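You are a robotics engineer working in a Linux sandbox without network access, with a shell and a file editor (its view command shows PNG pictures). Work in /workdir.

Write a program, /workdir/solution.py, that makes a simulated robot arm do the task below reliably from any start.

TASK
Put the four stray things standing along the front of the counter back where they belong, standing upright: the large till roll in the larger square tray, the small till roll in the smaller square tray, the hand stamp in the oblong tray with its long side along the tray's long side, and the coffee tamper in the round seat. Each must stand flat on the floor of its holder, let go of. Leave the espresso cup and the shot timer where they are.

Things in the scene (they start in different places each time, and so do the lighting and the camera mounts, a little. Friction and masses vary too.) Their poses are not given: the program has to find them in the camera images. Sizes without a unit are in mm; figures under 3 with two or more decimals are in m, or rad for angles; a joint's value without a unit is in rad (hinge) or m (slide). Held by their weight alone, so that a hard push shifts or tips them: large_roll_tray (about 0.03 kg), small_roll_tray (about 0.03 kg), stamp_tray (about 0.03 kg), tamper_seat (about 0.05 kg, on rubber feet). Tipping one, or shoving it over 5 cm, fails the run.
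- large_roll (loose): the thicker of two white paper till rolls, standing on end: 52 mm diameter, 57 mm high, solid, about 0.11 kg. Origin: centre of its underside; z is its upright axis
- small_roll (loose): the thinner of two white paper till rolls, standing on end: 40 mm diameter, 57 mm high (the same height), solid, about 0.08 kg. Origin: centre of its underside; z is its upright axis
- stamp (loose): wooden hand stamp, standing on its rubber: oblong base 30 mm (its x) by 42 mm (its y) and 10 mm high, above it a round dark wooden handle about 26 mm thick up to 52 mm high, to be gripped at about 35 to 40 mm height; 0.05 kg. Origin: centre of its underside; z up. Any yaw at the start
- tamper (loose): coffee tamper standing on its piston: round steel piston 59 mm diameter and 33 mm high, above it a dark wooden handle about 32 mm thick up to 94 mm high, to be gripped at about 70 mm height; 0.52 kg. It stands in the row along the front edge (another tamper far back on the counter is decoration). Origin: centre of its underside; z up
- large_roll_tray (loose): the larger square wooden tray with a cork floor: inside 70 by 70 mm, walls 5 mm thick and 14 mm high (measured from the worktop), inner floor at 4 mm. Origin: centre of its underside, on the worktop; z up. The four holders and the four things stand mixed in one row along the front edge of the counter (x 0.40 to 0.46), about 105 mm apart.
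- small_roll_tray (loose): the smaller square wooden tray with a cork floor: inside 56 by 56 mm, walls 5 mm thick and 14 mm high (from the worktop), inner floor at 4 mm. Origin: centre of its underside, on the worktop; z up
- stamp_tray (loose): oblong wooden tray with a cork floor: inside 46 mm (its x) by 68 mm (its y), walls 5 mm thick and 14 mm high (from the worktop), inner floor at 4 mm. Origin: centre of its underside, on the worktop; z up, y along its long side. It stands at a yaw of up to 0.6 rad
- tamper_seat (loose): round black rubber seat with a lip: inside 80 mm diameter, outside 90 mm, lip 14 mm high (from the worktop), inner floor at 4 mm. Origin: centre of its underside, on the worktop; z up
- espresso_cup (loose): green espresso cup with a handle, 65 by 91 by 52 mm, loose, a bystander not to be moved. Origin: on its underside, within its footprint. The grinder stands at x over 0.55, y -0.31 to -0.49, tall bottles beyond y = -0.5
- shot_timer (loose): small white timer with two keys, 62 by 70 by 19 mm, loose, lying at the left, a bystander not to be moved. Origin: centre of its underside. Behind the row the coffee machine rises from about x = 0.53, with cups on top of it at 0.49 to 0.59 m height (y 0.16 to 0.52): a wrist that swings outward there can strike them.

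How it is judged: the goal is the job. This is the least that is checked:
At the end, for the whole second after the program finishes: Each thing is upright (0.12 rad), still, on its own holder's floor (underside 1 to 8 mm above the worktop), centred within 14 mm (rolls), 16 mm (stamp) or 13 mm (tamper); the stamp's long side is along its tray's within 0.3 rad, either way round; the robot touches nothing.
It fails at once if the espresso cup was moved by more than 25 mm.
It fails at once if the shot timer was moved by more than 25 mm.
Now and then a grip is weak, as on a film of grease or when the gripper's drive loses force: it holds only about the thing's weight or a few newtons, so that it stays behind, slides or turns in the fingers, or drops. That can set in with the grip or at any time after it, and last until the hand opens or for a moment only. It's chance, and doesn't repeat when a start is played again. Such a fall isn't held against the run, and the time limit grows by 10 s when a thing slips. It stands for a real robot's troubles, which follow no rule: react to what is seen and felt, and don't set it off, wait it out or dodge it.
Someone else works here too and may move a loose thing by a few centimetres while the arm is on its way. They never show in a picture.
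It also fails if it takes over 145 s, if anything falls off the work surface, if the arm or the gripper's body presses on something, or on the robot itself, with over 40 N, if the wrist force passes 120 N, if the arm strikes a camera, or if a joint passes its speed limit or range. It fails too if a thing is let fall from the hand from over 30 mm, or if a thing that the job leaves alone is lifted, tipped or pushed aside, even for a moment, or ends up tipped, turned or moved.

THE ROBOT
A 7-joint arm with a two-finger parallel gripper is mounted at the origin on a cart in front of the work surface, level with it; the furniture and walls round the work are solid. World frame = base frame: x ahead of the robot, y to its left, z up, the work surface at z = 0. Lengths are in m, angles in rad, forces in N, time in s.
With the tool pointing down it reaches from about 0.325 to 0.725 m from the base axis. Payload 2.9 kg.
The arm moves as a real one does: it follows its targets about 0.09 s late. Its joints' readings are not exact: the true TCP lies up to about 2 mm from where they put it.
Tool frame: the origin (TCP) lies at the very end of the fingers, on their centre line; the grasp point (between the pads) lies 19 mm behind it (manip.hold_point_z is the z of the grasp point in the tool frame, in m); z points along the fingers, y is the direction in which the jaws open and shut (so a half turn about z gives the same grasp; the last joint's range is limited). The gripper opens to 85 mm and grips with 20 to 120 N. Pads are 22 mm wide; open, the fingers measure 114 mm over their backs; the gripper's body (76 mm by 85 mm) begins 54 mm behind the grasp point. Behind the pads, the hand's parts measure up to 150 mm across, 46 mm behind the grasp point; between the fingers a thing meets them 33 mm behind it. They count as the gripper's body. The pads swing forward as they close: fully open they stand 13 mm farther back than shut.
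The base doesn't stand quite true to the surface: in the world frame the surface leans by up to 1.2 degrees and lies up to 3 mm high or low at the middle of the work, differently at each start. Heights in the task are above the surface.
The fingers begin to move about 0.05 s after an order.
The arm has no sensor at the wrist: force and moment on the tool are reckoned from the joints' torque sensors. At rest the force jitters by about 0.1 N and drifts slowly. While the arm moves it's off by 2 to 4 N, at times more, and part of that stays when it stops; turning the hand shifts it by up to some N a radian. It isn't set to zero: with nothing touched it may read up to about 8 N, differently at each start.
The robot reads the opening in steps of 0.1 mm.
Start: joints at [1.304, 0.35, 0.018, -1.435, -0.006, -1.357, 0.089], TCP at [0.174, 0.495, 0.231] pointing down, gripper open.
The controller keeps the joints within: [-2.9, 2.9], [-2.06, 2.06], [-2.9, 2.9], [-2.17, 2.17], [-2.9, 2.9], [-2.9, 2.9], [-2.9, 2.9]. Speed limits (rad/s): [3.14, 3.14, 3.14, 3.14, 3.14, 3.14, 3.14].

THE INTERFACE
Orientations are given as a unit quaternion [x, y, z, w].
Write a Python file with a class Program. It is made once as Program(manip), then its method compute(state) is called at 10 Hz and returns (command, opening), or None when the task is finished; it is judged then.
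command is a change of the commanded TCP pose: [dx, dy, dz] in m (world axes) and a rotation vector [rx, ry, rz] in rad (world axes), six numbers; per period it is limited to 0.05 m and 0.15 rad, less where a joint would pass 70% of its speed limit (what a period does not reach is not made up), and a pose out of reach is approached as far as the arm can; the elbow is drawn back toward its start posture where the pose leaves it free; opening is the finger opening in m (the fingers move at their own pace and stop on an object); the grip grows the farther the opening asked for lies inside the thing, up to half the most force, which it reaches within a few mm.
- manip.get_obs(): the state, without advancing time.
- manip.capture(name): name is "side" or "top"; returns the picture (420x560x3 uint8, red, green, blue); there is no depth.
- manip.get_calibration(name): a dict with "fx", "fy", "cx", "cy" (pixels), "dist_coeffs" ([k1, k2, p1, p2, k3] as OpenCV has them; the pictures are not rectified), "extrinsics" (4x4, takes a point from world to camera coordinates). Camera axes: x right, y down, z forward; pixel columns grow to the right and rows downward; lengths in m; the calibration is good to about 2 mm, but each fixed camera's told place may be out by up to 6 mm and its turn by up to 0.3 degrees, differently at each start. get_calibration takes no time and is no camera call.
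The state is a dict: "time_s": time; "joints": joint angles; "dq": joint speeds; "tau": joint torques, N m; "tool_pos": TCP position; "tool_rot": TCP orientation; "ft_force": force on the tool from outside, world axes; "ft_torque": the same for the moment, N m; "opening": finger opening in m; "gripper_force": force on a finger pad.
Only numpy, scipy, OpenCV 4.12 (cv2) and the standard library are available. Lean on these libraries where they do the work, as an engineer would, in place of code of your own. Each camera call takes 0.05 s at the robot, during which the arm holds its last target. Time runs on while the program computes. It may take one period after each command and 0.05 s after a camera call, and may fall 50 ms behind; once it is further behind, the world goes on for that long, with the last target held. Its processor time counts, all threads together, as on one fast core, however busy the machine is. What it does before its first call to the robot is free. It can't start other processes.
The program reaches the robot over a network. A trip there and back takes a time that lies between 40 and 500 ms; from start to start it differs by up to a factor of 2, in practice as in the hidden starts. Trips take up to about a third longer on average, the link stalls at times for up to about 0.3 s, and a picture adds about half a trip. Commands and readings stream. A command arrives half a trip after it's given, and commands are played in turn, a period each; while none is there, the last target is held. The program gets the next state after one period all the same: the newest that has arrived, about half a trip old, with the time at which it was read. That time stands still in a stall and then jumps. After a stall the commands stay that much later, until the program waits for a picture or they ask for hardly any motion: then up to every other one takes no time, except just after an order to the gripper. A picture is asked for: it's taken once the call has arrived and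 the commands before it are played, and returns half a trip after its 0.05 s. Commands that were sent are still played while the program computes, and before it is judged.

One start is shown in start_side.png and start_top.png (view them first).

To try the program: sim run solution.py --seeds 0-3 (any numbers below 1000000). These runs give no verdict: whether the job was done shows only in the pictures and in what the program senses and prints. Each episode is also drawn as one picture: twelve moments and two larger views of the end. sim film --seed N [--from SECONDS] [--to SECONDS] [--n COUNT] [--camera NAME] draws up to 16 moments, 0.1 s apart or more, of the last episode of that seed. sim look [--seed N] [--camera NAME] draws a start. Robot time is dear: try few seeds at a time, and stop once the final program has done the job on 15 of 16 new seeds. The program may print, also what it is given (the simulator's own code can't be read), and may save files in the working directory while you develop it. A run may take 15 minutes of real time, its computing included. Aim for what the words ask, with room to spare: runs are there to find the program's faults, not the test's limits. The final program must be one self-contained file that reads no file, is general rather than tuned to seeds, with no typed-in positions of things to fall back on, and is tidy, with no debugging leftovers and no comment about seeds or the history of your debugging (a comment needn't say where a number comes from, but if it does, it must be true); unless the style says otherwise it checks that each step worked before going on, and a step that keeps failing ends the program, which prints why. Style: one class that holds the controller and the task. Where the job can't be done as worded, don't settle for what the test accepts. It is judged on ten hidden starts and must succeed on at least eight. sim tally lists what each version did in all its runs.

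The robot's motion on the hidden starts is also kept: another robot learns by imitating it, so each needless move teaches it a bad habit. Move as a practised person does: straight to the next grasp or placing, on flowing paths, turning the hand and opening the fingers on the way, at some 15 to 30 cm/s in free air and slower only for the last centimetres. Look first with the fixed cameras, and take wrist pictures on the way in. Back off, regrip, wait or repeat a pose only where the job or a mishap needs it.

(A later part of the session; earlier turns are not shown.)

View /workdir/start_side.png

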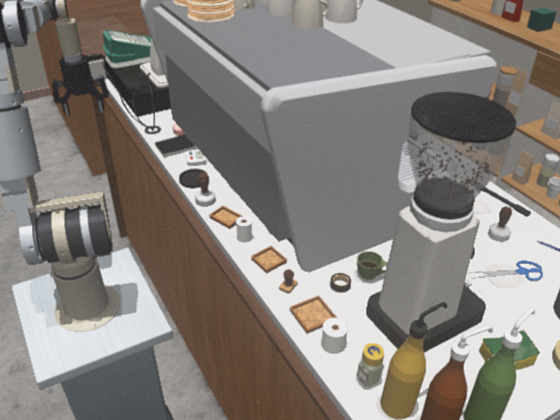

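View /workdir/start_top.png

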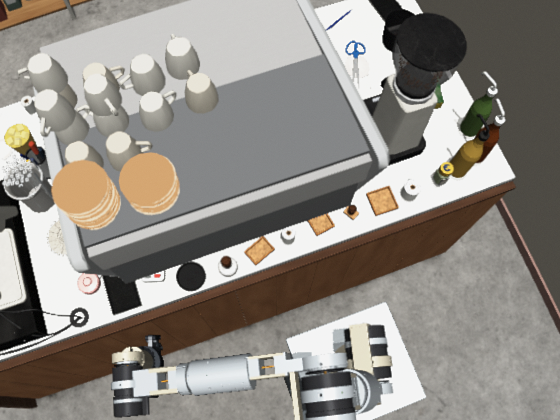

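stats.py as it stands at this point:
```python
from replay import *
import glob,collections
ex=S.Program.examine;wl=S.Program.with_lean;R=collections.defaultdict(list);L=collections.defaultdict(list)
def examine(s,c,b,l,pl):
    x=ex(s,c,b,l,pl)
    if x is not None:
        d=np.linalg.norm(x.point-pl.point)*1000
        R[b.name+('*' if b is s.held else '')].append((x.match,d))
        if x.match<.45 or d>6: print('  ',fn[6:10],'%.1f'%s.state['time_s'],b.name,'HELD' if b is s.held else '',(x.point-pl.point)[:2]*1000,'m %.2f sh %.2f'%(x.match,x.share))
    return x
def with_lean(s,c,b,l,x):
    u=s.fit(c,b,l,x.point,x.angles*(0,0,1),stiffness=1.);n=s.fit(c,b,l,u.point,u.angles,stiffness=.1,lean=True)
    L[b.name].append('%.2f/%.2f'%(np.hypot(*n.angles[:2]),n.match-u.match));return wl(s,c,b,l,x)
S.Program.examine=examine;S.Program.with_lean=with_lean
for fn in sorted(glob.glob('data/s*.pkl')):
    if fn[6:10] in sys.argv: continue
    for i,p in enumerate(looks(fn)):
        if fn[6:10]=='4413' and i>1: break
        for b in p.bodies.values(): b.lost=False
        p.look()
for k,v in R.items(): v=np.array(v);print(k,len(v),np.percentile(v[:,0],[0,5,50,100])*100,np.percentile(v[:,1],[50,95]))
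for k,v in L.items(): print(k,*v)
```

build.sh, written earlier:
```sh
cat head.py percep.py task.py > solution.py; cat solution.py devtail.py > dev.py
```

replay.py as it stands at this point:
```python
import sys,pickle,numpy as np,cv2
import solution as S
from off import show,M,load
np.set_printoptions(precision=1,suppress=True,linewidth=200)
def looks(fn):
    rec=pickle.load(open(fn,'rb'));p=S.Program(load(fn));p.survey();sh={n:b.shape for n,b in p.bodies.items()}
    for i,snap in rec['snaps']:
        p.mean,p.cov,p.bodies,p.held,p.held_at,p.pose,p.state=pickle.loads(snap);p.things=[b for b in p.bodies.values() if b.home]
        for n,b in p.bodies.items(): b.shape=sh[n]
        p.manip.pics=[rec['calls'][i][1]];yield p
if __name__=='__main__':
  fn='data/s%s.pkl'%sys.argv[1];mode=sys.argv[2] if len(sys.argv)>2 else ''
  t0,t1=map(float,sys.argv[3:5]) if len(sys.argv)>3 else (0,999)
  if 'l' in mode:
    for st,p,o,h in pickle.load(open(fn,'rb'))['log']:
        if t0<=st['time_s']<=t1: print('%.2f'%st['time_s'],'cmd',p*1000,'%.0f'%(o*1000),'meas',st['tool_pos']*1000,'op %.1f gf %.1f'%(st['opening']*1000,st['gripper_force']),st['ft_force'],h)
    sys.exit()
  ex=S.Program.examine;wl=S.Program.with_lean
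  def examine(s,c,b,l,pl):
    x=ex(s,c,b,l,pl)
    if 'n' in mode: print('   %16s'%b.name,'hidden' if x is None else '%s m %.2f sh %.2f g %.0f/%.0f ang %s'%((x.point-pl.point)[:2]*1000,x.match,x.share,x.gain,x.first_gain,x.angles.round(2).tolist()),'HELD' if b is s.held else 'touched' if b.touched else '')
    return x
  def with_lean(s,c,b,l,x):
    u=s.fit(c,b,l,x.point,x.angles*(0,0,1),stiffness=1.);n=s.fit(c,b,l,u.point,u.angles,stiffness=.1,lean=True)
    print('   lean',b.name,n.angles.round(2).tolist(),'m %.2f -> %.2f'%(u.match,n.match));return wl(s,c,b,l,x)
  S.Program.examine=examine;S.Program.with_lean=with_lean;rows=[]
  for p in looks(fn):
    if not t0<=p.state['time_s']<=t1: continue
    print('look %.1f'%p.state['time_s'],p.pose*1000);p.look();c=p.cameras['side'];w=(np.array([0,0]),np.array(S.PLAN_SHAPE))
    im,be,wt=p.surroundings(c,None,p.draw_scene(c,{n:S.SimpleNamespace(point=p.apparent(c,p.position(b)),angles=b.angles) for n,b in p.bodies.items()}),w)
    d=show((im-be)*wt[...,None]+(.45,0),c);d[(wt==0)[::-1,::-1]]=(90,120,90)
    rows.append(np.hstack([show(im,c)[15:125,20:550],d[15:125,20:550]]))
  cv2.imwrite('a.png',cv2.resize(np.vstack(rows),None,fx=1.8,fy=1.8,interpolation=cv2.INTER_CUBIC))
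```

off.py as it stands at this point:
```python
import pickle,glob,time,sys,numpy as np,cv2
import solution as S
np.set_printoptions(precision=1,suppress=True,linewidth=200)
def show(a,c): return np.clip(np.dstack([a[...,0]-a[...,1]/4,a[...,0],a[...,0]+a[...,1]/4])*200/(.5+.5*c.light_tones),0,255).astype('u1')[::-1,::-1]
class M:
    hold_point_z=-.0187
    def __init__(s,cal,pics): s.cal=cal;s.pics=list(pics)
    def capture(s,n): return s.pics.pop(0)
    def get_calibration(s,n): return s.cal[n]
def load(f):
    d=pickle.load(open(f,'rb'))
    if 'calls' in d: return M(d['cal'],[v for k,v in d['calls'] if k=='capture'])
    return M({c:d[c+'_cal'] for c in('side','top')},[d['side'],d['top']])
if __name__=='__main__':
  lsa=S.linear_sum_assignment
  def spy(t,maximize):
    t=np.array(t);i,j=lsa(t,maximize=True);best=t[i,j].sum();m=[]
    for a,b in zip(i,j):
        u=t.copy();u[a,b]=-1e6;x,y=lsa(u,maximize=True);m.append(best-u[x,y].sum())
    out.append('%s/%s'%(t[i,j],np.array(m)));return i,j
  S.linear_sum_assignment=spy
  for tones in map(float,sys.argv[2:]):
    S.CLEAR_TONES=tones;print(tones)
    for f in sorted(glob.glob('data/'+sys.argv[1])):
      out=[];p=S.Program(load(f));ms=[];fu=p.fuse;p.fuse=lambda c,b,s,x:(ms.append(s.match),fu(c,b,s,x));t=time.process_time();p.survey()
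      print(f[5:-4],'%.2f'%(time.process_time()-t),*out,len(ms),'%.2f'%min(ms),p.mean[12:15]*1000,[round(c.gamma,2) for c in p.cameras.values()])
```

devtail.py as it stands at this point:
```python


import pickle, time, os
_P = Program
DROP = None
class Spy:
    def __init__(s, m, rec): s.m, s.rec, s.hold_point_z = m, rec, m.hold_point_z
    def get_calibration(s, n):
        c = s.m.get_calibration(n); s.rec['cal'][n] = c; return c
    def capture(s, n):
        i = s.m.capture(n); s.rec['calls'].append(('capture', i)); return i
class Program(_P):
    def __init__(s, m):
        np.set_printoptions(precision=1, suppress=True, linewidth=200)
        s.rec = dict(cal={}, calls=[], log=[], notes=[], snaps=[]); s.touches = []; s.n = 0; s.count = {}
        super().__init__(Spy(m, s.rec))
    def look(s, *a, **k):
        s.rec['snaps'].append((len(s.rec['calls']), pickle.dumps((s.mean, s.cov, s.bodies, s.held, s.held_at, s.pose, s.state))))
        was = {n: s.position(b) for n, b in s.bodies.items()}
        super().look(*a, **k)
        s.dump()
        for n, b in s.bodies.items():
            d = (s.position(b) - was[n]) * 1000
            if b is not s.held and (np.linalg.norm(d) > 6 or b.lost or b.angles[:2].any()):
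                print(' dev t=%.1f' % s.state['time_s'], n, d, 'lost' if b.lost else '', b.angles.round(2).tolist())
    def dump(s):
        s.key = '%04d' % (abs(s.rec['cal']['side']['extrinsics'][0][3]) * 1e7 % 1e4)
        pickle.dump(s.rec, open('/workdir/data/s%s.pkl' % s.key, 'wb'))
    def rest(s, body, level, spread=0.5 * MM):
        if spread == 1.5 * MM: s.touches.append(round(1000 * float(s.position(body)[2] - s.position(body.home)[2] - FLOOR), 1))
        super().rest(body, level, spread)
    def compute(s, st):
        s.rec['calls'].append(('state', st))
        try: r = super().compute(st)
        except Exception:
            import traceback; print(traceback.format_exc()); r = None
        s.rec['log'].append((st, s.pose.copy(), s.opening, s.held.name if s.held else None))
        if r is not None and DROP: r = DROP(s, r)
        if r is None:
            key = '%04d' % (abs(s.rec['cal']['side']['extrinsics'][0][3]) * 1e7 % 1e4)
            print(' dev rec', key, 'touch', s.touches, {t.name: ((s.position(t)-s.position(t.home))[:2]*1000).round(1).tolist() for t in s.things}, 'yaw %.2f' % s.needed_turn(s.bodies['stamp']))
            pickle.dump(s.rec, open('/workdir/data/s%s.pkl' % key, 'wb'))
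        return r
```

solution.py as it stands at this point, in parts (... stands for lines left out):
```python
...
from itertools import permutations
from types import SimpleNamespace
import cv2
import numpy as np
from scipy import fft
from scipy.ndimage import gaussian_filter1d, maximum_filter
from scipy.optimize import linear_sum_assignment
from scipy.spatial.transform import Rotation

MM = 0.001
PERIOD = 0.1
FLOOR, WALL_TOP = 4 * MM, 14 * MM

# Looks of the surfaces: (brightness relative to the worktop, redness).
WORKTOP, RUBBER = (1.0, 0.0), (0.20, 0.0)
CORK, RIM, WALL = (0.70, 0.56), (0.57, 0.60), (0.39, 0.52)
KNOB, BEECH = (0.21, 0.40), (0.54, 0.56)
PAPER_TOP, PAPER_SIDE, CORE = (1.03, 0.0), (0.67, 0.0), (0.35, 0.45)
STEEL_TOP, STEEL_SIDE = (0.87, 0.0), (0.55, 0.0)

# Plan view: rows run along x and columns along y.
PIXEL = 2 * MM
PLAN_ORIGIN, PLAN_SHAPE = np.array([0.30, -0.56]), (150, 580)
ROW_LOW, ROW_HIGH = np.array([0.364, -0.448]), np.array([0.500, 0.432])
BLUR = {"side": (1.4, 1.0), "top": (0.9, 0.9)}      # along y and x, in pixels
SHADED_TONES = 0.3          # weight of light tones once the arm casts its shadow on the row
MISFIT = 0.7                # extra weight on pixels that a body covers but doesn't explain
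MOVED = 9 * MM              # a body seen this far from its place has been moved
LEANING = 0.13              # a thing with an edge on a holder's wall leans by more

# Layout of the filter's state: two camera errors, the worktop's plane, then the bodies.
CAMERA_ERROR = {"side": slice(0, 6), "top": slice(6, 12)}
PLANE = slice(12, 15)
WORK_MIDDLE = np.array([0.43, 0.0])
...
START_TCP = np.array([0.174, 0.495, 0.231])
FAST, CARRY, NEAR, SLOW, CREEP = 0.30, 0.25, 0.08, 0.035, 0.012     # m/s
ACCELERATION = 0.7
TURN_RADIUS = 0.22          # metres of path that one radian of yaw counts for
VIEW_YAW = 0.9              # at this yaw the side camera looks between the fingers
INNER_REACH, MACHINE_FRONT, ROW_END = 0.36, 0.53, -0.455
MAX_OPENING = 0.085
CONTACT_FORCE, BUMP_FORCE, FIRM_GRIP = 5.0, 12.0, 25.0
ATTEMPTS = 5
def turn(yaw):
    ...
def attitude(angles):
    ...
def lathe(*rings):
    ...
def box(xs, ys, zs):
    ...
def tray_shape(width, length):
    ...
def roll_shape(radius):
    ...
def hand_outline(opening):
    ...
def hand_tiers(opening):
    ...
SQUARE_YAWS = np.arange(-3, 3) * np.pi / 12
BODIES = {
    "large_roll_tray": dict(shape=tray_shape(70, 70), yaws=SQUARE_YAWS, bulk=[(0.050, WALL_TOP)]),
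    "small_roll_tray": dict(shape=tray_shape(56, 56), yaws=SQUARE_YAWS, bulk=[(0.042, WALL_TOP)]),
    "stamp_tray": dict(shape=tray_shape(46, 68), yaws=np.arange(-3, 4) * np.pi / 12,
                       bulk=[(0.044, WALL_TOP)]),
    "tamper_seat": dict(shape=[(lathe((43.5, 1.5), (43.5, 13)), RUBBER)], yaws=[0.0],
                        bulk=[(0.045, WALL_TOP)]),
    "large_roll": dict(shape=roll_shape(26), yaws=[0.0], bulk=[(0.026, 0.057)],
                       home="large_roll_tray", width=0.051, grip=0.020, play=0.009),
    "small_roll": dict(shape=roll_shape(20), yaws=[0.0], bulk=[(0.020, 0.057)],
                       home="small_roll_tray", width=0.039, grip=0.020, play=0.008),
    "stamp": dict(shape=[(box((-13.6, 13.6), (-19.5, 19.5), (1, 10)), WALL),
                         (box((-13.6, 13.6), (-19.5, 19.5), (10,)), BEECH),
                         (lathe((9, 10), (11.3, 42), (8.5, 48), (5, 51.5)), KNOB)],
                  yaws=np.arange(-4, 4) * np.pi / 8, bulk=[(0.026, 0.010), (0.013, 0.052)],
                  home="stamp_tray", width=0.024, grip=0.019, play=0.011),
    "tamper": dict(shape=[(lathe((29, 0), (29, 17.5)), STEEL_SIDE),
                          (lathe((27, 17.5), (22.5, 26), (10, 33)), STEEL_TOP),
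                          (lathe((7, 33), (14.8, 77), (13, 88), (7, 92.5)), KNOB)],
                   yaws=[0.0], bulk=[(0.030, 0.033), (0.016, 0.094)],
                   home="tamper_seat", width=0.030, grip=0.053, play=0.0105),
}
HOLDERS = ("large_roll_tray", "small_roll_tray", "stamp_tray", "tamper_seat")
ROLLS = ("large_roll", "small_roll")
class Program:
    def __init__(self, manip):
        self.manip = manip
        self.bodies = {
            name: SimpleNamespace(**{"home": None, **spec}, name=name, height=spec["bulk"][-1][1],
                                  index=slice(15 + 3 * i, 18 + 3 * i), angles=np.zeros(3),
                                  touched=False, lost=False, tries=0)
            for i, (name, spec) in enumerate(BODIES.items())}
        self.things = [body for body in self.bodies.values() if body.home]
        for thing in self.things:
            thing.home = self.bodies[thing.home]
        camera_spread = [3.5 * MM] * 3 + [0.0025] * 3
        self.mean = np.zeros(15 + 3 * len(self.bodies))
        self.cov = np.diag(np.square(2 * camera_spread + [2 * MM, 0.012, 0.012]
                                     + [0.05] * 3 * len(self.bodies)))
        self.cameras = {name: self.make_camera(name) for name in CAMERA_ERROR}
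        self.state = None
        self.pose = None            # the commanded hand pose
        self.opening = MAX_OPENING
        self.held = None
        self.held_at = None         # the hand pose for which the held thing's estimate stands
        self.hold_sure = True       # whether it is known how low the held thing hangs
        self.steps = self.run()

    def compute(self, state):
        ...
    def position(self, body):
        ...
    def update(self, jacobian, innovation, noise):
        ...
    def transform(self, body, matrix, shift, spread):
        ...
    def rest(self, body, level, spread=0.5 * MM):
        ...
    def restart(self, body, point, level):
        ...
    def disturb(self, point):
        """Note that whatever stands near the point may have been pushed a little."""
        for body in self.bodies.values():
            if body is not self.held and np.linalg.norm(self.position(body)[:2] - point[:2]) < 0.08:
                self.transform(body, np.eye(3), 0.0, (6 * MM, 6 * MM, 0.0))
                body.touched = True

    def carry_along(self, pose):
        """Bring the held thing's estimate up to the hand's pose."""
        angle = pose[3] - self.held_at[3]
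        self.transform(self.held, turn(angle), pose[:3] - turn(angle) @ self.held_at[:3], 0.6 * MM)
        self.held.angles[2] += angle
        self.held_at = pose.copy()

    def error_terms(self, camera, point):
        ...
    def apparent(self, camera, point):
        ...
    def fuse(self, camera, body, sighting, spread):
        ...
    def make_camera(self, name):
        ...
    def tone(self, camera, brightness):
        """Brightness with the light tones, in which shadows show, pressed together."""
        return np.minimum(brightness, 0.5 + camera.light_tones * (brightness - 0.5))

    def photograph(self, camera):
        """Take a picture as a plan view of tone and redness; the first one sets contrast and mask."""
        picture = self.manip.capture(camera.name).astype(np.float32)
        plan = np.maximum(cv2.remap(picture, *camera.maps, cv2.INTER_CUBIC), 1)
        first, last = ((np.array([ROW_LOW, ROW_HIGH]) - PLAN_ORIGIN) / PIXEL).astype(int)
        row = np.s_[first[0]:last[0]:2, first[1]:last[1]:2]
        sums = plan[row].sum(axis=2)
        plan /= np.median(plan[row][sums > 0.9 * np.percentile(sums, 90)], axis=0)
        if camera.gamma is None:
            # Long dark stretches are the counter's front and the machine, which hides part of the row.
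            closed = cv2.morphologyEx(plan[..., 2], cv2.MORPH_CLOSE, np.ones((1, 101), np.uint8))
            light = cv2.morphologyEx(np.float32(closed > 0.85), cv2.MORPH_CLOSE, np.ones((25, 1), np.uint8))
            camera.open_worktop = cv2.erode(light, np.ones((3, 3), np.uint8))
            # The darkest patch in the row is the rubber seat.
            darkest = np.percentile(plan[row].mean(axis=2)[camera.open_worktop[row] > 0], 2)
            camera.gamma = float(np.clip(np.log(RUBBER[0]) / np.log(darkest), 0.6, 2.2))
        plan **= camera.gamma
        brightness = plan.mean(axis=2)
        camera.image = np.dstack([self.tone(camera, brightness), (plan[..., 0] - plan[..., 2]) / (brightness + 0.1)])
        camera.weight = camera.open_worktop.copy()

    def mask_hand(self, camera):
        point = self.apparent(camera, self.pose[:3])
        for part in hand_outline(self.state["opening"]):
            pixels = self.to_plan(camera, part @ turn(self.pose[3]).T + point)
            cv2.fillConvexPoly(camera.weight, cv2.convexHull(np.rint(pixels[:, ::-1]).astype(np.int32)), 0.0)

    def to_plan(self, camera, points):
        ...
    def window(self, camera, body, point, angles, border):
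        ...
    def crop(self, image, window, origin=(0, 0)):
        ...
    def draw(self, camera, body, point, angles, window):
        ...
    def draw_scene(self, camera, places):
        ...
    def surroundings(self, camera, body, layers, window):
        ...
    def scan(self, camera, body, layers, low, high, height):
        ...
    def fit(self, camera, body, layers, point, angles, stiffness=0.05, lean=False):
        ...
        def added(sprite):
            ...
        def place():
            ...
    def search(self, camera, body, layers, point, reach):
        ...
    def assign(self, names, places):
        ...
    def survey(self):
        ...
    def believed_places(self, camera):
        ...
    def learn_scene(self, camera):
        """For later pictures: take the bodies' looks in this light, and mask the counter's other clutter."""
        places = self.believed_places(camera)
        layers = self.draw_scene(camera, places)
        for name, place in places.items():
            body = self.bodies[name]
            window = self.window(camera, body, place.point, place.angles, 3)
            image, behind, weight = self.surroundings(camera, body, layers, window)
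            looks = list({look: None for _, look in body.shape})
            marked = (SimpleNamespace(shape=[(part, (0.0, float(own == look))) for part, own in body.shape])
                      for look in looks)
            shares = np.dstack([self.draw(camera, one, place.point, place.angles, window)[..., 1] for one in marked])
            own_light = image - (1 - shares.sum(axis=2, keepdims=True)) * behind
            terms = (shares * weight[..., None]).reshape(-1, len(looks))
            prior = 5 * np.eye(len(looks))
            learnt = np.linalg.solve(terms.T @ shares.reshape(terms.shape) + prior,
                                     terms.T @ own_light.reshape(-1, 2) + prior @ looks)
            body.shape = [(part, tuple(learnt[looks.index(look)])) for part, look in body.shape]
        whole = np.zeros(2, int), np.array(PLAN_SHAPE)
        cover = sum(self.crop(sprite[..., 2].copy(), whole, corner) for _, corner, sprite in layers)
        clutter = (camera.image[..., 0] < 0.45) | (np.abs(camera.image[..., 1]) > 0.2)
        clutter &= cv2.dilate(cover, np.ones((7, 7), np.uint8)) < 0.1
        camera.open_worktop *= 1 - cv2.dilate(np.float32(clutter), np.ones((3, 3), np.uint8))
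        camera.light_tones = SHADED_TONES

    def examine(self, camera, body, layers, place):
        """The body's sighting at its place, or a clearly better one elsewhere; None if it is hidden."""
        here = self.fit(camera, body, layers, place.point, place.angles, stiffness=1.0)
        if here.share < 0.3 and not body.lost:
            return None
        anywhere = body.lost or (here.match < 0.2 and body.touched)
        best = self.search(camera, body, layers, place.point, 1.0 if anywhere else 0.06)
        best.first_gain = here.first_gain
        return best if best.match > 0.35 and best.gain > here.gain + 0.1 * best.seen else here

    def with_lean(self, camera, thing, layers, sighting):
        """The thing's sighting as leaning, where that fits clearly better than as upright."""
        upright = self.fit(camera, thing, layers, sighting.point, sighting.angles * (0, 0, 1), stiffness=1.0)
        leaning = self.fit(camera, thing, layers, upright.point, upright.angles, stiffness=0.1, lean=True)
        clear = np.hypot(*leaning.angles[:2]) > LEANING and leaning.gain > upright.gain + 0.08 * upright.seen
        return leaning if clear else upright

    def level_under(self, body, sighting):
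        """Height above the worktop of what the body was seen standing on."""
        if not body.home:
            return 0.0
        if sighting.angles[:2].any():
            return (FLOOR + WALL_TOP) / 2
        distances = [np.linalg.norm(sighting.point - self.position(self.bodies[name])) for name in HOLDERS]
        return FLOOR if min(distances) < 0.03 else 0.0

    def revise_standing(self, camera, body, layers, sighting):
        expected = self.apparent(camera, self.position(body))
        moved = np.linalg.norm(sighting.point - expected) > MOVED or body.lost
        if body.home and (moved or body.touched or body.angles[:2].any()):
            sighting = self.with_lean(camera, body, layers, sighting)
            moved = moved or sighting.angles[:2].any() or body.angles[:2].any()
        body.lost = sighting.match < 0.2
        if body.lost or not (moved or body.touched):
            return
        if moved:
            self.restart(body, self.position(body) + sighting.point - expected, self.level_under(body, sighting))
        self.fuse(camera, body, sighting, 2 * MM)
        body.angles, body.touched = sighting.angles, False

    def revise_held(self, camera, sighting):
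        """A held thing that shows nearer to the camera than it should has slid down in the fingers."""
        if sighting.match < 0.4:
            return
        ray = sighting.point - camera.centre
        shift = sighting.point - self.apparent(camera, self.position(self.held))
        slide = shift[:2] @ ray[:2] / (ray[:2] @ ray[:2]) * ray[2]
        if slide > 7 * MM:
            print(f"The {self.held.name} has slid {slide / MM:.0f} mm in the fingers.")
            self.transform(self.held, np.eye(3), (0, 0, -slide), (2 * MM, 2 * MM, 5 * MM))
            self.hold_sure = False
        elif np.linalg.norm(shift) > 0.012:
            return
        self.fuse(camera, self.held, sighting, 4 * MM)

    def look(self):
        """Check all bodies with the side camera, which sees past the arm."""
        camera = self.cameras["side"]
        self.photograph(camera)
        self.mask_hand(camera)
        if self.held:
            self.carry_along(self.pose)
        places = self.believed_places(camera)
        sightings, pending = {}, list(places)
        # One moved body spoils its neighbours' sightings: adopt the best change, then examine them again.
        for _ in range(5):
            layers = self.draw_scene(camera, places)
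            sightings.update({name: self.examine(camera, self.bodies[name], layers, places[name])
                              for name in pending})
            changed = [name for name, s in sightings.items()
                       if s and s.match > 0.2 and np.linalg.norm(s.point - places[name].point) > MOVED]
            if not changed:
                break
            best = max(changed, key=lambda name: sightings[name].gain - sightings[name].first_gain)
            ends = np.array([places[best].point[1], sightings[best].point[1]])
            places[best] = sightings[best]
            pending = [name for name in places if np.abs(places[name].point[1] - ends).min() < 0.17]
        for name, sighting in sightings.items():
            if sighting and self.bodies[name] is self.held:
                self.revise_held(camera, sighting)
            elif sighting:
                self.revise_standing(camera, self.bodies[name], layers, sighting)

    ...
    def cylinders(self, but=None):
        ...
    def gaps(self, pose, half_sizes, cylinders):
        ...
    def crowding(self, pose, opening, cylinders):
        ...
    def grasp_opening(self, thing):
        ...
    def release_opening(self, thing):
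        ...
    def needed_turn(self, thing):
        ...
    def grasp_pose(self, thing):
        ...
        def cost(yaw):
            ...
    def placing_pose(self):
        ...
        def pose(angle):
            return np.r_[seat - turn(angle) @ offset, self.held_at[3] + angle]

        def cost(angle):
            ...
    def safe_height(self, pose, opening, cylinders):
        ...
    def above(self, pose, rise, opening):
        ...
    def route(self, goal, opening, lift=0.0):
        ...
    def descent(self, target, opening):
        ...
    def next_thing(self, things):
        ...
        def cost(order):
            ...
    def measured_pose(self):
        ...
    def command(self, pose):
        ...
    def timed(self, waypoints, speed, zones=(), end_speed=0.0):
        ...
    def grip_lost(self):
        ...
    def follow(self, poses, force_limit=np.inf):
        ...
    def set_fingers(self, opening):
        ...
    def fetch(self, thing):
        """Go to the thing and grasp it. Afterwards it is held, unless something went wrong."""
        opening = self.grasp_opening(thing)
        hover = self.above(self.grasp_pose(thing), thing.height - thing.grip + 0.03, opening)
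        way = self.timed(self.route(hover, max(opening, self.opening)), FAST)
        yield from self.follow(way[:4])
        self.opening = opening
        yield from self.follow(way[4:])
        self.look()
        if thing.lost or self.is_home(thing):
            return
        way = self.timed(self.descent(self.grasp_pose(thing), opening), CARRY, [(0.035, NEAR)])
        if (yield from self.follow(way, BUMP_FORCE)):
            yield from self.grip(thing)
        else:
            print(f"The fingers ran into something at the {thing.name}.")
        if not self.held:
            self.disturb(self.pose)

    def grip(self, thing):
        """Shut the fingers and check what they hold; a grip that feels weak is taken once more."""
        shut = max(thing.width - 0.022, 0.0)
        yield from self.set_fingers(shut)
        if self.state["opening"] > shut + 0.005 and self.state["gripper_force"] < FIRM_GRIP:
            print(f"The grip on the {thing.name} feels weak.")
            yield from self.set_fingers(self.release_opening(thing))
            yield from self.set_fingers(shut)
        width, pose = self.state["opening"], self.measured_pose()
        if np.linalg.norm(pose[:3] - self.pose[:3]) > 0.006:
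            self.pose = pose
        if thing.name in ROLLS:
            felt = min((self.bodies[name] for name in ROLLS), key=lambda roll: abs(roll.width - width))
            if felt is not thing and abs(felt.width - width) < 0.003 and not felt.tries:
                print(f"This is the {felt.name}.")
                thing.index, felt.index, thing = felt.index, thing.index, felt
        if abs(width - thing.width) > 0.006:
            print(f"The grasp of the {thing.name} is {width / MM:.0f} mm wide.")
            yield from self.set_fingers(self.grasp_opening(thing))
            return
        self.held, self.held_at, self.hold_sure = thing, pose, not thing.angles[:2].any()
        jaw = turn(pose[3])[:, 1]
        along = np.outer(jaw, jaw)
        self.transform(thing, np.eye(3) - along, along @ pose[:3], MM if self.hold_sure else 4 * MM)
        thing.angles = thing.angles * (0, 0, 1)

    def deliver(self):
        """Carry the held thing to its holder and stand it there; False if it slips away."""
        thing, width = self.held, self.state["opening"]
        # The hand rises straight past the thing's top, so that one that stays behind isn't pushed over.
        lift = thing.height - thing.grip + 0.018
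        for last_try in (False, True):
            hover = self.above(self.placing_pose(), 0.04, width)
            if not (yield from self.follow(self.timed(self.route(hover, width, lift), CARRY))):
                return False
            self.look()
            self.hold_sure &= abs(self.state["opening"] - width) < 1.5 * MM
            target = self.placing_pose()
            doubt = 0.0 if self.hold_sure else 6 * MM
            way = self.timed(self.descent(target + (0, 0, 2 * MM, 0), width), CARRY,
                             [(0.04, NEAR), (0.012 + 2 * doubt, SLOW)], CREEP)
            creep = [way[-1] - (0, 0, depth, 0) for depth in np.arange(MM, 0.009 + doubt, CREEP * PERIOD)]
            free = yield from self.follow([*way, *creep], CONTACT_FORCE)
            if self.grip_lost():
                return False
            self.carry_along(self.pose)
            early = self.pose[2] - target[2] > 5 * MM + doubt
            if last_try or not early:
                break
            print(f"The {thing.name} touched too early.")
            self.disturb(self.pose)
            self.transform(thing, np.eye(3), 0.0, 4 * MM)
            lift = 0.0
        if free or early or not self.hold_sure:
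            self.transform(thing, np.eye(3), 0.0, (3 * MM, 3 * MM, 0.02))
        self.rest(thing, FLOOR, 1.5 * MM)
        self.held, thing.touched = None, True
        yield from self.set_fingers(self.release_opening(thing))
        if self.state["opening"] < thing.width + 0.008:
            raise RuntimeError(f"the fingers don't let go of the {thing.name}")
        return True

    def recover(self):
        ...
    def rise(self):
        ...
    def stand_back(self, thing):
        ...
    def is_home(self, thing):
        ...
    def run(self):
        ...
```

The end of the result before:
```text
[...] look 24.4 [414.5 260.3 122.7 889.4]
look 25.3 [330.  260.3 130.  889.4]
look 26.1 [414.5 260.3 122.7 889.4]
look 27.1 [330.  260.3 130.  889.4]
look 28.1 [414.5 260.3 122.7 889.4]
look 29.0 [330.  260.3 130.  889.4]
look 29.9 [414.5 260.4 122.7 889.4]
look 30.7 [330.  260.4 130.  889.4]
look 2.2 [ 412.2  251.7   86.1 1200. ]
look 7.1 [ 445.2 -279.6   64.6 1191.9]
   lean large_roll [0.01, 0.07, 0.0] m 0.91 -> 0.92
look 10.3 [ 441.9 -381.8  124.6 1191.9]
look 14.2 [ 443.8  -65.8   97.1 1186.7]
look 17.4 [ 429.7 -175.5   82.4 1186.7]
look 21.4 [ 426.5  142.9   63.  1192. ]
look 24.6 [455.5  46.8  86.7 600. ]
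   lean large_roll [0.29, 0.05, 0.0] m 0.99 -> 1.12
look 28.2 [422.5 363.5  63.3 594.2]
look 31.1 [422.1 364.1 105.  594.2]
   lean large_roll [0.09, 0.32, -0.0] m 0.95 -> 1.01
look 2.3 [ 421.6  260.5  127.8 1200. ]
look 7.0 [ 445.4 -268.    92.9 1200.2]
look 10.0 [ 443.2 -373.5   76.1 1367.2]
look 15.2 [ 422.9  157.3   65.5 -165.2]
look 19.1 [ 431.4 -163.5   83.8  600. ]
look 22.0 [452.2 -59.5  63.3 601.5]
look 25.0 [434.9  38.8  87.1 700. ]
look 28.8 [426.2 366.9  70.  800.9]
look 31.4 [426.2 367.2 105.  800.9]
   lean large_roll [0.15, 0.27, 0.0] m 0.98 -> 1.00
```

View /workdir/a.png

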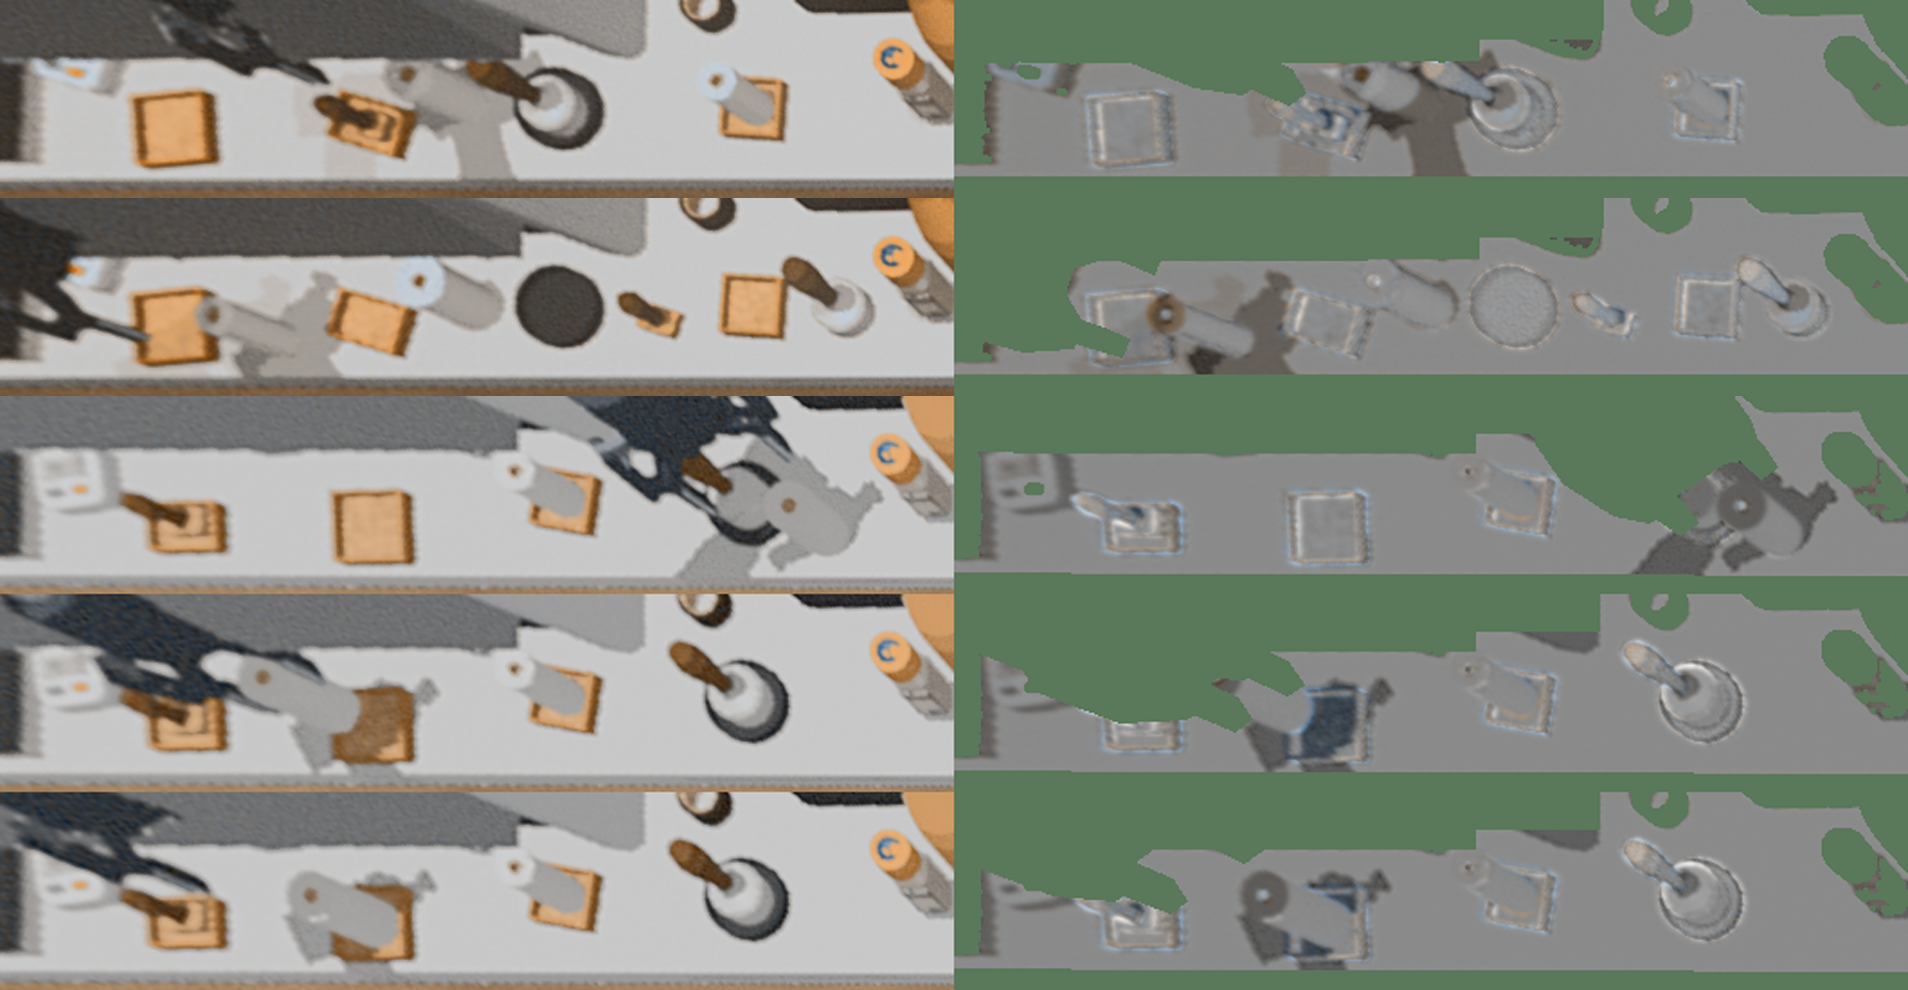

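```bash
cd /workdir; python3 - <<'E'
s=open('solution.py').read()
def rep(a,b):
    global s
    assert s.count(a)==1,a
    s=s.replace(a,b)
rep("SHADED_TONES = 0.3          # weight of light tones once the arm casts its shadow on the row","SHADED_TONES, CLEAR_TONES = 0.15, 0.6    # weight of light tones with the arm over the row and beside it")
rep("        camera.light_tones = SHADED_TONES\n","")
rep("def look(self):","def look(self, light_tones=SHADED_TONES):")
rep('''        camera = self.cameras["side"]
        self.photograph''','''        camera = self.cameras["side"]
        camera.light_tones = light_tones
        self.photograph''')
rep('''        self.look()
        if thing.lost:
            raise''','''        self.look(CLEAR_TONES)
        if thing.lost:
            raise''')
rep("touched=False, lost=False, tries=0)","touched=False, shaken=False, lost=False, tries=0)")
rep("                body.touched = True\n","                body.touched = body.shaken = True\n")
rep("        return best if best.match > 0.35 and best.gain > here.gain + 0.1 * best.seen else here","""        better = best.share > 0.3 and best.match > 0.35 and best.gain > here.gain + 0.1 * best.seen
        return best if better else here""")
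rep('''        here = self.fit(camera, body, layers, place.point, place.angles, stiffness=1.0)
        if here.share < 0.3 and not body.lost:
            return None
''','''        here = self.fit(camera, body, layers, place.point, place.angles, stiffness=1.0)
        if here.share < 0.3 and not body.lost:
            return None
''')
rep('''        if body.home and (moved or body.touched or body.angles[:2].any()):
            sighting = self.with_lean(camera, body, layers, sighting)
            moved = moved or sighting.angles[:2].any() or body.angles[:2].any()
        body.lost = sighting.match < 0.2
''','''        if body.home and (moved or body.shaken or body.angles[:2].any()):
            sighting = self.with_lean(camera, body, layers, sighting)
            moved = moved or sighting.angles[:2].any() or body.angles[:2].any()
        body.lost = sighting.match < 0.2 or sighting.share < 0.2
''')
rep("body.angles, body.touched = sighting.angles, False","body.angles, body.touched, body.shaken = sighting.angles, False, False")
rep('''        """The thing's sighting as leaning, where that fits clearly better than as upright."""
        upright = self.fit(camera, thing, layers, sighting.point, sighting.angles * (0, 0, 1), stiffness=1.0)
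''','''        """The thing's sighting as leaning, if it is at a holder and that fits clearly better than upright."""
        upright = self.fit(camera, thing, layers, sighting.point, sighting.angles * (0, 0, 1), stiffness=1.0)
        if self.holder_distance(upright.point) > 0.042 + thing.bulk[0][0]:
            return upright
''')
rep('''        distances = [np.linalg.norm(sighting.point - self.position(self.bodies[name])) for name in HOLDERS]
        return FLOOR if min(distances) < 0.03 else 0.0
''','''        return FLOOR if self.holder_distance(sighting.point) < 0.03 else 0.0

    def holder_distance(self, point):
        return min(np.linalg.norm(point[:2] - self.position(self.bodies[name])[:2]) for name in HOLDERS)
''')
rep("            self.hold_sure = False\n","")
rep("        self.hold_sure = True       # whether it is known how low the held thing hangs\n","")
rep("self.held, self.held_at, self.hold_sure = thing, pose, not thing.angles[:2].any()","self.held, self.held_at = thing, pose")
rep("MM if self.hold_sure else 4 * MM)","4 * MM if thing.angles[:2].any() else MM)")
rep('''    def carry_along(''','''    def height_doubt(self, thing):
        """Twice the standard deviation of the thing's height over its holder."""
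        pair = [thing.index.start + 2, thing.home.index.start + 2]
        return 2 * np.sqrt([1, -1] @ self.cov[np.ix_(pair, pair)] @ [1, -1])

    def carry_along(''')
a=s.index("            self.hold_sure &=");b=s.index("        yield from self.set_fingers(self.release_opening(thing))\n        if self.state")
s=s[:a]+'''            if abs(self.state["opening"] - width) > 1.5 * MM:
                self.transform(thing, np.eye(3), 0.0, (2 * MM, 2 * MM, 5 * MM))
            target, doubt = self.placing_pose(), self.height_doubt(thing)
            way = self.timed(self.descent(target + (0, 0, doubt / 2 + MM, 0), width), CARRY,
                             [(0.04, NEAR), (0.008 + doubt, SLOW)], CREEP)
            creep = [way[-1] - (0, 0, depth, 0) for depth in np.arange(MM, 0.008 + 1.5 * doubt, CREEP * PERIOD)]
            free = yield from self.follow([*way, *creep], CONTACT_FORCE)
            if self.grip_lost():
                return False
            self.carry_along(self.pose)
            early = self.pose[2] - target[2] > 2.5 * MM + doubt
            if last_try or not early:
                break
            print(f"The {thing.name} touched too early.")
            self.disturb(self.pose)
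            self.transform(thing, np.eye(3), 0.0, (4 * MM, 4 * MM, 0.0))
            lift = 0.0
        thing.touched, thing.shaken = True, free or early or doubt > 7 * MM
        if thing.shaken:
            self.transform(thing, np.eye(3), 0.0, (4 * MM, 4 * MM, 0.02))
        self.rest(thing, FLOOR, 1.5 * MM)
        self.held = None
'''+s[b:]
open('solution.py','w').write(s)
r=open('replay.py').read().replace("b.shape=sh[n]","b.shape=sh[n];b.shaken=getattr(b,'shaken',b.touched)")
open('replay.py','w').write(r)
d=open('devtail.py').read().replace("    def rest(","    def height_doubt(s, t):\n        d = super().height_doubt(t); s.touches.append('~%.0f' % (d*1000)); return d\n    def rest(")
open('devtail.py','w').write(d)
E
sh build.sh; export OMP_NUM_THREADS=1; python3 stats.py
```

```text
   1817 6.7 large_roll  [-12.5  22.3] m 1.09 sh 1.00
   1817 6.7 tamper HELD [-0.1  6.7] m 0.89 sh 0.47
   1817 6.7 tamper HELD [-0.1  6.7] m 0.89 sh 0.47
   1817 30.2 large_roll HELD [-3.  -6.5] m 1.01 sh 0.88
   5458 6.5 large_roll  [-18.6 -10.7] m 0.76 sh 1.00
   8754 2.2 small_roll  [-0.3 -2.9] m 0.30 sh 1.00
   8754 7.1 large_roll  [ 8.6 12.1] m 0.82 sh 0.95
   8754 14.2 tamper HELD [3.8 5.4] m 0.73 sh 0.37
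   8754 24.6 large_roll  [1.2 0.5] m -0.17 sh 0.93
large_roll_tray 45 [ 60.6  68.3  93.8 109.4] [0.6 1.2]
small_roll_tray 45 [ 55.6  76.2  93.8 107.1] [0.4 1. ]
stamp_tray 45 [ 50.   73.3  95.6 110.4] [0.7 1.5]
tamper_seat 39 [ 54.6  84.5  91.  129. ] [0.3 1.2]
large_roll 43 [-17.   65.1 100.1 109. ] [ 0.6 13.7]
small_roll 40 [ 30.4  74.5  99.8 107.4] [0.6 2.7]
stamp 38 [ 75.3  78.5  93.7 114.6] [0.4 3.5]
tamper 38 [ 56.6  57.2  87.1 103.8] [0.9 2.5]
tamper* 4 [63.5 64.9 80.9 88.8] [6.7 6.7]
small_roll* 4 [ 98.9  99.5 103.8 108.5] [2.3 2.8]
large_roll* 4 [ 94.2  94.8  99.4 105.4] [4.4 6.9]
stamp* 1 [76.1 76.1 76.1 76.1] [1. 1.]
large_roll 0.11/-0.04 0.27/-0.01 0.27/-0.00 0.12/0.03 0.05/-0.00 0.07/0.02 0.36/0.06
tamper 0.07/0.03 0.00/0.00 0.02/0.00
stamp 0.07/0.05 0.03/0.02 0.06/0.03 0.08/-0.03
small_roll 0.06/0.02 0.03/-0.01 0.08/-0.01 0.04/-0.01
```

```bash
cd /workdir; python3 - <<'E'
s=open('solution.py').read()
def rep(a,b):
    global s
    assert s.count(a)==1,a
    s=s.replace(a,b)
rep("0.5 + camera.light_tones * (brightness - 0.5)","0.38 + camera.light_tones * (brightness - 0.38)")
rep('''        camera.image = np.dstack([self.tone(camera, brightness), (plan[..., 0] - plan[..., 2]) / (brightness + 0.1)])
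''','''        # Redness is a ratio, which shadows hardly change, and ignores the faint tints of the lamps.
        redness = np.maximum((plan[..., 0] - plan[..., 2]) / (brightness + 0.1) - 0.08, 0)
        camera.image = np.dstack([self.tone(camera, brightness), redness])
''')
rep("(0.70, 0.56), (0.57, 0.60), (0.39, 0.52)","(0.70, 0.48), (0.57, 0.50), (0.39, 0.42)")
rep("(0.21, 0.40), (0.54, 0.56)","(0.21, 0.30), (0.54, 0.46)");rep("(0.35, 0.45)","(0.35, 0.36)")
rep("(np.abs(camera.image[..., 1]) > 0.2)","(camera.image[..., 1] > 0.12)")
open('solution.py','w').write(s)
E
sed -i 's/(.5+.5\*c.light_tones)/(.38+.62*c.light_tones)/' off.py; sed -i 's/+(.45,0),c/+(.3,0),c/' replay.py
sh build.sh; export OMP_NUM_THREADS=1; python3 stats.py; python3 off.py '[ps]*' 1;  python3 replay.py 8754 n 24 26 >/dev/null; cp a.png b.png;  python3 replay.py 8754 n 2 3 >/dev/null; python3 -c "
import cv2,numpy as np
cv2.imwrite('a.png',np.vstack([cv2.imread(f) for f in('b.png','a.png')]))"
```

View /workdir/a.png

```text
   1817 6.7 large_roll  [-12.6  22.3] m 1.06 sh 1.00
   1817 6.7 tamper HELD [-0.7  6.9] m 0.87 sh 0.44
   1817 6.7 tamper HELD [-0.7  6.9] m 0.87 sh 0.44
   1817 25.6 large_roll  [ 0.1 -1. ] m 0.44 sh 1.00
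   1817 30.2 large_roll HELD [-3.2 -7.1] m 1.01 sh 0.90
   4563 15.2 tamper  [1.5 1.7] m 0.40 sh 1.00
   4563 22.0 tamper  [1.  0.5] m 0.38 sh 1.00
   4563 25.0 tamper  [1.1 0.4] m 0.36 sh 1.00
   4563 28.8 tamper  [1.3 0.4] m 0.36 sh 1.00
   4563 31.4 tamper  [1.2 0.4] m 0.35 sh 1.00
   5458 6.5 large_roll  [-18.7 -10.7] m 0.75 sh 1.00
   8754 7.1 large_roll  [ 8.8 11.8] m 0.68 sh 1.00
   8754 14.2 tamper HELD [4.  5.2] m 0.78 sh 0.37
   8754 21.4 stamp_tray  [-0.5 -1.3] m 0.41 sh 0.90
large_roll_tray 45 [ 49.8  61.1  94.2 111.9] [0.6 1.3]
small_roll_tray 45 [ 47.3  70.   91.5 108.3] [0.6 1.1]
stamp_tray 45 [ 40.7  67.2  96.6 115.3] [0.8 1.7]
tamper_seat 39 [ 61.7  79.7  87.8 138.4] [0.3 1.2]
large_roll 43 [ 44.1  68.  100.4 107.9] [ 0.6 13.6]
small_roll 40 [ 77.5  81.3 100.7 106.2] [0.7 2.3]
stamp 38 [ 55.5  65.7  91.4 117.6] [0.5 3.7]
tamper 38 [ 35.3  36.3  84.1 100.3] [0.9 2.3]
tamper* 4 [50.4 54.6 82.5 87.1] [6.7 6.9]
small_roll* 4 [100.8 101.1 103.5 107.1] [1.8 2. ]
large_roll* 4 [ 98.8  99.1 101.4 103.9] [4.7 7.4]
stamp* 1 [69. 69. 69. 69.] [1.1 1.1]
large_roll 0.08/-0.02 0.22/-0.01 0.19/-0.00 0.09/0.04 0.05/0.00 0.08/0.03 0.31/0.00
tamper 0.10/0.02 0.00/-0.00 0.02/0.00
stamp 0.10/0.17 0.04/-0.02 0.08/0.05 0.05/-0.01
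small_roll 0.06/0.01 0.04/-0.01 0.07/-0.01 0.06/-0.01
1.0
p0_857 0.30 [213.5 224.  195.8 432.6]/[110.  110.  111.7 536.8] [107.7 142.6]/[ 74.3 138.3] [36.7 59.1]/[22.3 22.3] 16 0.94 [-0.1  1.4 10.8] [0.98, 0.84]
p1_560 0.30 [238.5 188.4 134.1 530.3]/[137.6  76.4  76.4 496.8] [105.7 101.6]/[102.6 107.9] [39.6 21.3]/[24.6 24.6] 16 0.77 [ 0.2  1.9 14.5] [0.9, 0.75]
p2_814 0.28 [325.5 189.4 132.4 482.7]/[164.5 100.5  58.9 564.8] [105.  115.9]/[ 70.9 123.4] [42.6 62.1]/[32.7 32.7] 16 0.90 [-0.4  1.  -3.6] [0.99, 0.83]
p3_435 0.29 [263.  177.5 203.4 414.4]/[164.4  99.3  99.3 634. ] [ 95.4 111.9]/[123.5 124. ] [18.  40.3]/[30.1 30.1] 16 0.52 [-0.6 -2.1  2.5] [1.01, 0.8]
p4_56 0.30 [229.4 207.1 230.  431.4]/[ 92.1 124.7  92.1 425.1] [101.9 122.4]/[ 38.4 107.6] [46.  70.4]/[29.7 29.7] 16 0.76 [ 0.  -0.7  0.7] [1.21, 0.78]
p5_439 0.29 [352.3 231.3 220.  497.5]/[169.3  90.9  90.9 635. ] [106.   98.6]/[103.5 111. ] [35.8 31. ]/[21.7 21.7] 16 0.90 [0.5 1.1 0.9] [0.9, 1.11]
p6_495 0.28 [200.5 141.3 112.1 497.9]/[137.5 108.7 108.7 658.2] [97.1 91.3]/[99.4 98.6] [46.6 38.4]/[26.4 26.4] 16 0.49 [ 0.   0.8 20. ] [0.83, 0.76]
p7_765 0.31 [283.4 161.4 182.4 484.2]/[201.2 116.  116.  587.9] [ 93.3 122. ]/[ 69.1 125.7] [55.7 41.7]/[32.1 32.1] 16 0.68 [-0.1  0.9 15.7] [0.95, 0.72]
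s1817 0.30 [325.5 189.4 132.4 482.7]/[164.5 100.5  58.9 564.8] [105.  115.9]/[ 70.9 123.4] [42.6 62.1]/[32.7 32.7] 16 0.90 [-0.4  1.  -3.6] [0.99, 0.83]
s4413 0.30 [141.  196.5 250.6 521.3]/[ 74.3  74.3  97.7 606.8] [117. 102.]/[ 74.7 110.7] [69.5 17. ]/[34.9 20.1] 16 0.47 [ 0.3 -0.9 12.3] [1.64, 0.88]
s4563 0.30 [283.4 161.4 182.4 484.2]/[201.2 116.  116.  587.9] [ 93.3 122. ]/[ 69.1 125.7] [55.7 41.7]/[32.1 32.1] 16 0.68 [-0.1  0.9 15.7] [0.95, 0.72]
s5458 0.31 [236.1 190.  173.7 495.2]/[187.6 121.2 121.2 502.3] [95.3 71.4]/[103.4  72.8] [47. 40.]/[26.9 26.9] 16 0.61 [ 0.2  0.2 -2.9] [1.13, 0.82]
s8754 0.31 [271.7 226.2 229.8 477.7]/[177.3 135.3 135.3 491.7] [110.9 127.4]/[118.8 127.7] [53.8 61.7]/[41.9 41.9] 16 0.74 [-0.4 -0.3 -2.9] [1.37, 0.81]
```

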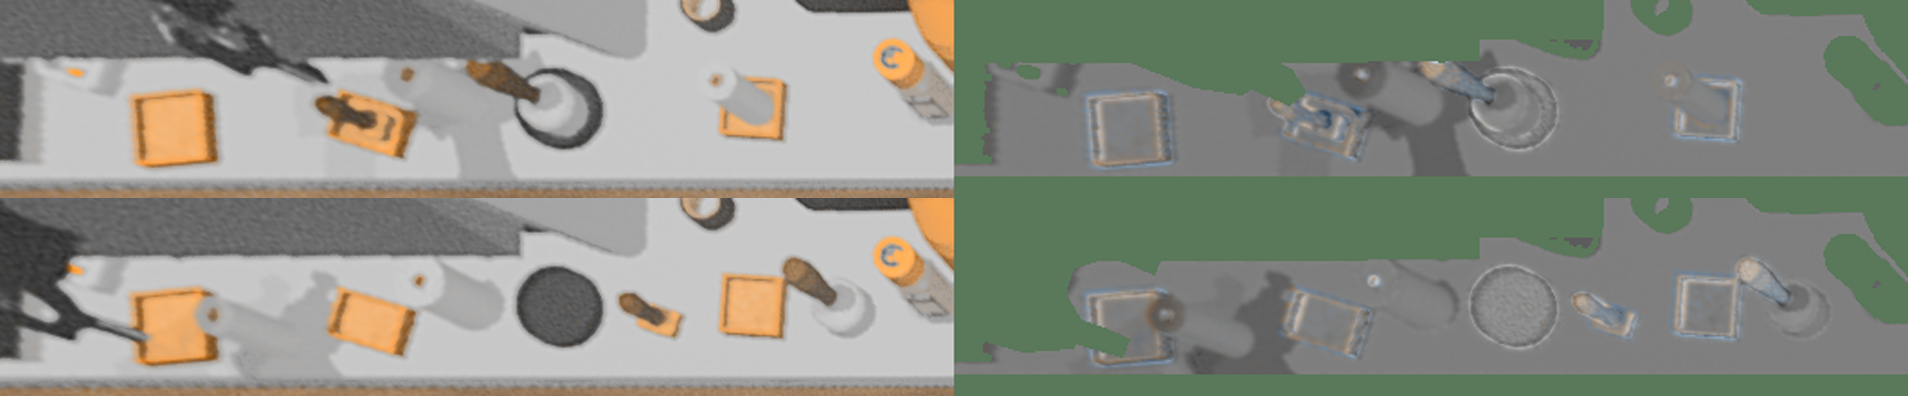

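```bash
cd /workdir; python3 - <<'E'
s=open('solution.py').read()
def rep(a,b):
    global s
    assert s.count(a)==1,a
    s=s.replace(a,b)
rep("body.lost = sighting.match < 0.2 or sighting.share < 0.2","body.lost = sighting.match < (0.3 if body.lost else -0.1) or sighting.share < 0.2")
rep('''        self.mask_hand(camera)
        if self.held:
            self.carry_along(self.pose)
''','''        self.state = self.manip.get_obs()
        pose = self.measured_pose()
        if np.linalg.norm(pose[:3] - self.pose[:3]) > 0.008:    # the reading is older than the picture
            pose = self.pose
        self.mask_hand(camera, pose)
        if self.held:
            self.carry_along(pose)
''')
rep('''    def mask_hand(self, camera):
        point = self.apparent(camera, self.pose[:3])''','''    def mask_hand(self, camera, pose):
        point = self.apparent(camera, pose[:3])''')
rep("part @ turn(self.pose[3]).T + point","part @ turn(pose[3]).T + point")
rep("if slide > 7 * MM:","if slide > 8 * MM:")
rep("        return np.r_[seat - turn(angle) @ offset, self.held_at[3] + angle]","        return np.r_[seat - turn(angle) @ offset, self.held_at[3] + angle]")
open('solution.py','w').write(s)
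d=open('devtail.py').read().replace("class Program(_P)","    def get_obs(s):\n        o = s.m.get_obs(); s.rec['calls'].append(('obs', o)); return o\nclass Program(_P)")
open('devtail.py','w').write(d)
r=open('replay.py').read().replace(";yield p",";p.manip.get_obs=lambda:rec['calls'][i+1][1] if len(rec['calls'])>i+1 and rec['calls'][i+1][0]=='obs' else p.state;yield p")
open('replay.py','w').write(r)
E
sh build.sh; sim run dev.py --seeds 9-14 | grep -v drawn
```

```text
seed 9: ran (30.24 s, 1.06 s of it while the program computed)
  peaks (forces smoothed over 0.04 s; joint_speed as a share of its limit): {'wrist_N': 32.77, 'joint_speed': 0.31}; upsets: ['large_roll was moved 22 mm at 6.2 s']
  printed:
     dev t=6.8 large_roll [-18.6 -10.5   0. ]  [0.0, 0.0, 0.0]
    All four things stand in their holders.
     dev rec 5458 touch ['~3', 1.1, '~4', -0.9, '~3', 0.1, '~3', 0.6] {'large_roll': [-0.8, 0.3], 'small_roll': [0.1, 0.3], 'stamp': [-3.9, 1.9], 'tamper': [0.4, 0.1]} yaw -0.01
seed 10: ran (36.5 s, 1.27 s of it while the program computed)
  peaks (forces smoothed over 0.04 s; joint_speed as a share of its limit): {'wrist_N': 30.63, 'joint_speed': 0.3}
  printed:
    The stamp slipped from the fingers.
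     dev t=21.6 stamp [  0.4 -43.6  -0.5]  [0.0, 0.0, 0.01]
    All four things stand in their holders.
     dev rec 4413 touch ['~3', 1.3, '~3', -1.3, '~3', 0.0, '~3', -0.3] {'large_roll': [0.3, 0.6], 'small_roll': [-1.1, 0.7], 'stamp': [-0.3, 0.6], 'tamper': [-2.5, 1.1]} yaw -0.00
seed 11: ran (33.74 s, 1.0 s of it while the program computed)
  peaks (forces smoothed over 0.04 s; joint_speed as a share of its limit): {'wrist_N': 22.68, 'joint_speed': 0.37}
  printed:
    All four things stand in their holders.
     dev rec 7654 touch ['~3', 0.2, '~3', 1.7, '~3', 0.7, '~5', -0.1] {'large_roll': [0.4, 0.2], 'small_roll': [-1.4, 0.4], 'stamp': [-1.1, -0.2], 'tamper': [0.3, 0.8]} yaw -0.01
seed 12: ran (34.88 s, 1.2 s of it while the program computed)
  peaks (forces smoothed over 0.04 s; joint_speed as a share of its limit): {'wrist_N': 19.24, 'joint_speed': 0.43}
  printed:
    The large_roll slipped from the fingers.
     dev t=18.1 large_roll [ -3.  -68.9   0.8]  [0.0, 0.0, 0.0]
    All four things stand in their holders.
     dev rec 7271 touch ['~4', 1.4, '~3', 0.8, '~4', 1.4, '~3', 2.4] {'large_roll': [-0.8, 0.6], 'small_roll': [-1.1, 0.1], 'stamp': [0.2, -0.7], 'tamper': [-3.3, 2.4]} yaw 0.00
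seed 13: ran (36.53 s, 1.27 s of it while the program computed)
  peaks (forces smoothed over 0.04 s; joint_speed as a share of its limit): {'wrist_N': 31.48, 'joint_speed': 0.3}; upsets: ['large_roll was moved 32 mm at 2.2 s']
  printed:
     dev t=3.7 large_roll [-16.3 -26.1  -0.2]  [0.0, 0.0, 0.0]
    The small_roll slipped from the fingers.
     dev t=13.2 small_roll [ -3.6 -57.6  -0.3]  [0.0, 0.0, 0.0]
    All four things stand in their holders.
     dev rec 2095 touch ['~3', 1.1, '~3', -10.3, '~3', 0.1, '~3', 0.2] {'large_roll': [-0.0, 0.7], 'small_roll': [0.7, 0.5], 'stamp': [0.3, 0.1], 'tamper': [-1.2, -0.6]} yaw -0.00
seed 14: ran (42.09 s, 1.55 s of it while the program computed)
  peaks (forces smoothed over 0.04 s; joint_speed as a share of its limit): {'wrist_N': 18.24, 'joint_speed': 0.36}
  printed:
    The small_roll slipped from the fingers.
     dev t=12.7 small_roll [ 36.7 525.3  -4.1]  [0.0, 0.0, 0.0]
    The grasp of the small_roll is 17 mm wide.
    The grasp of the small_roll is 21 mm wide.
    The grasp of the small_roll is 17 mm wide.
    The grasp of the small_roll is 17 mm wide.
    Stopped: the small_roll is not in its holder after 5 attempts.
     dev rec 4334 touch ['~3', 1.0, '~3', 0.3, '~3', 0.5] {'large_roll': [-0.4, 0.6], 'small_roll': [30.0, 472.5], 'stamp': [-0.3, -0.2], 'tamper': [-3.2, 0.4]} yaw 0.00
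6 run
```

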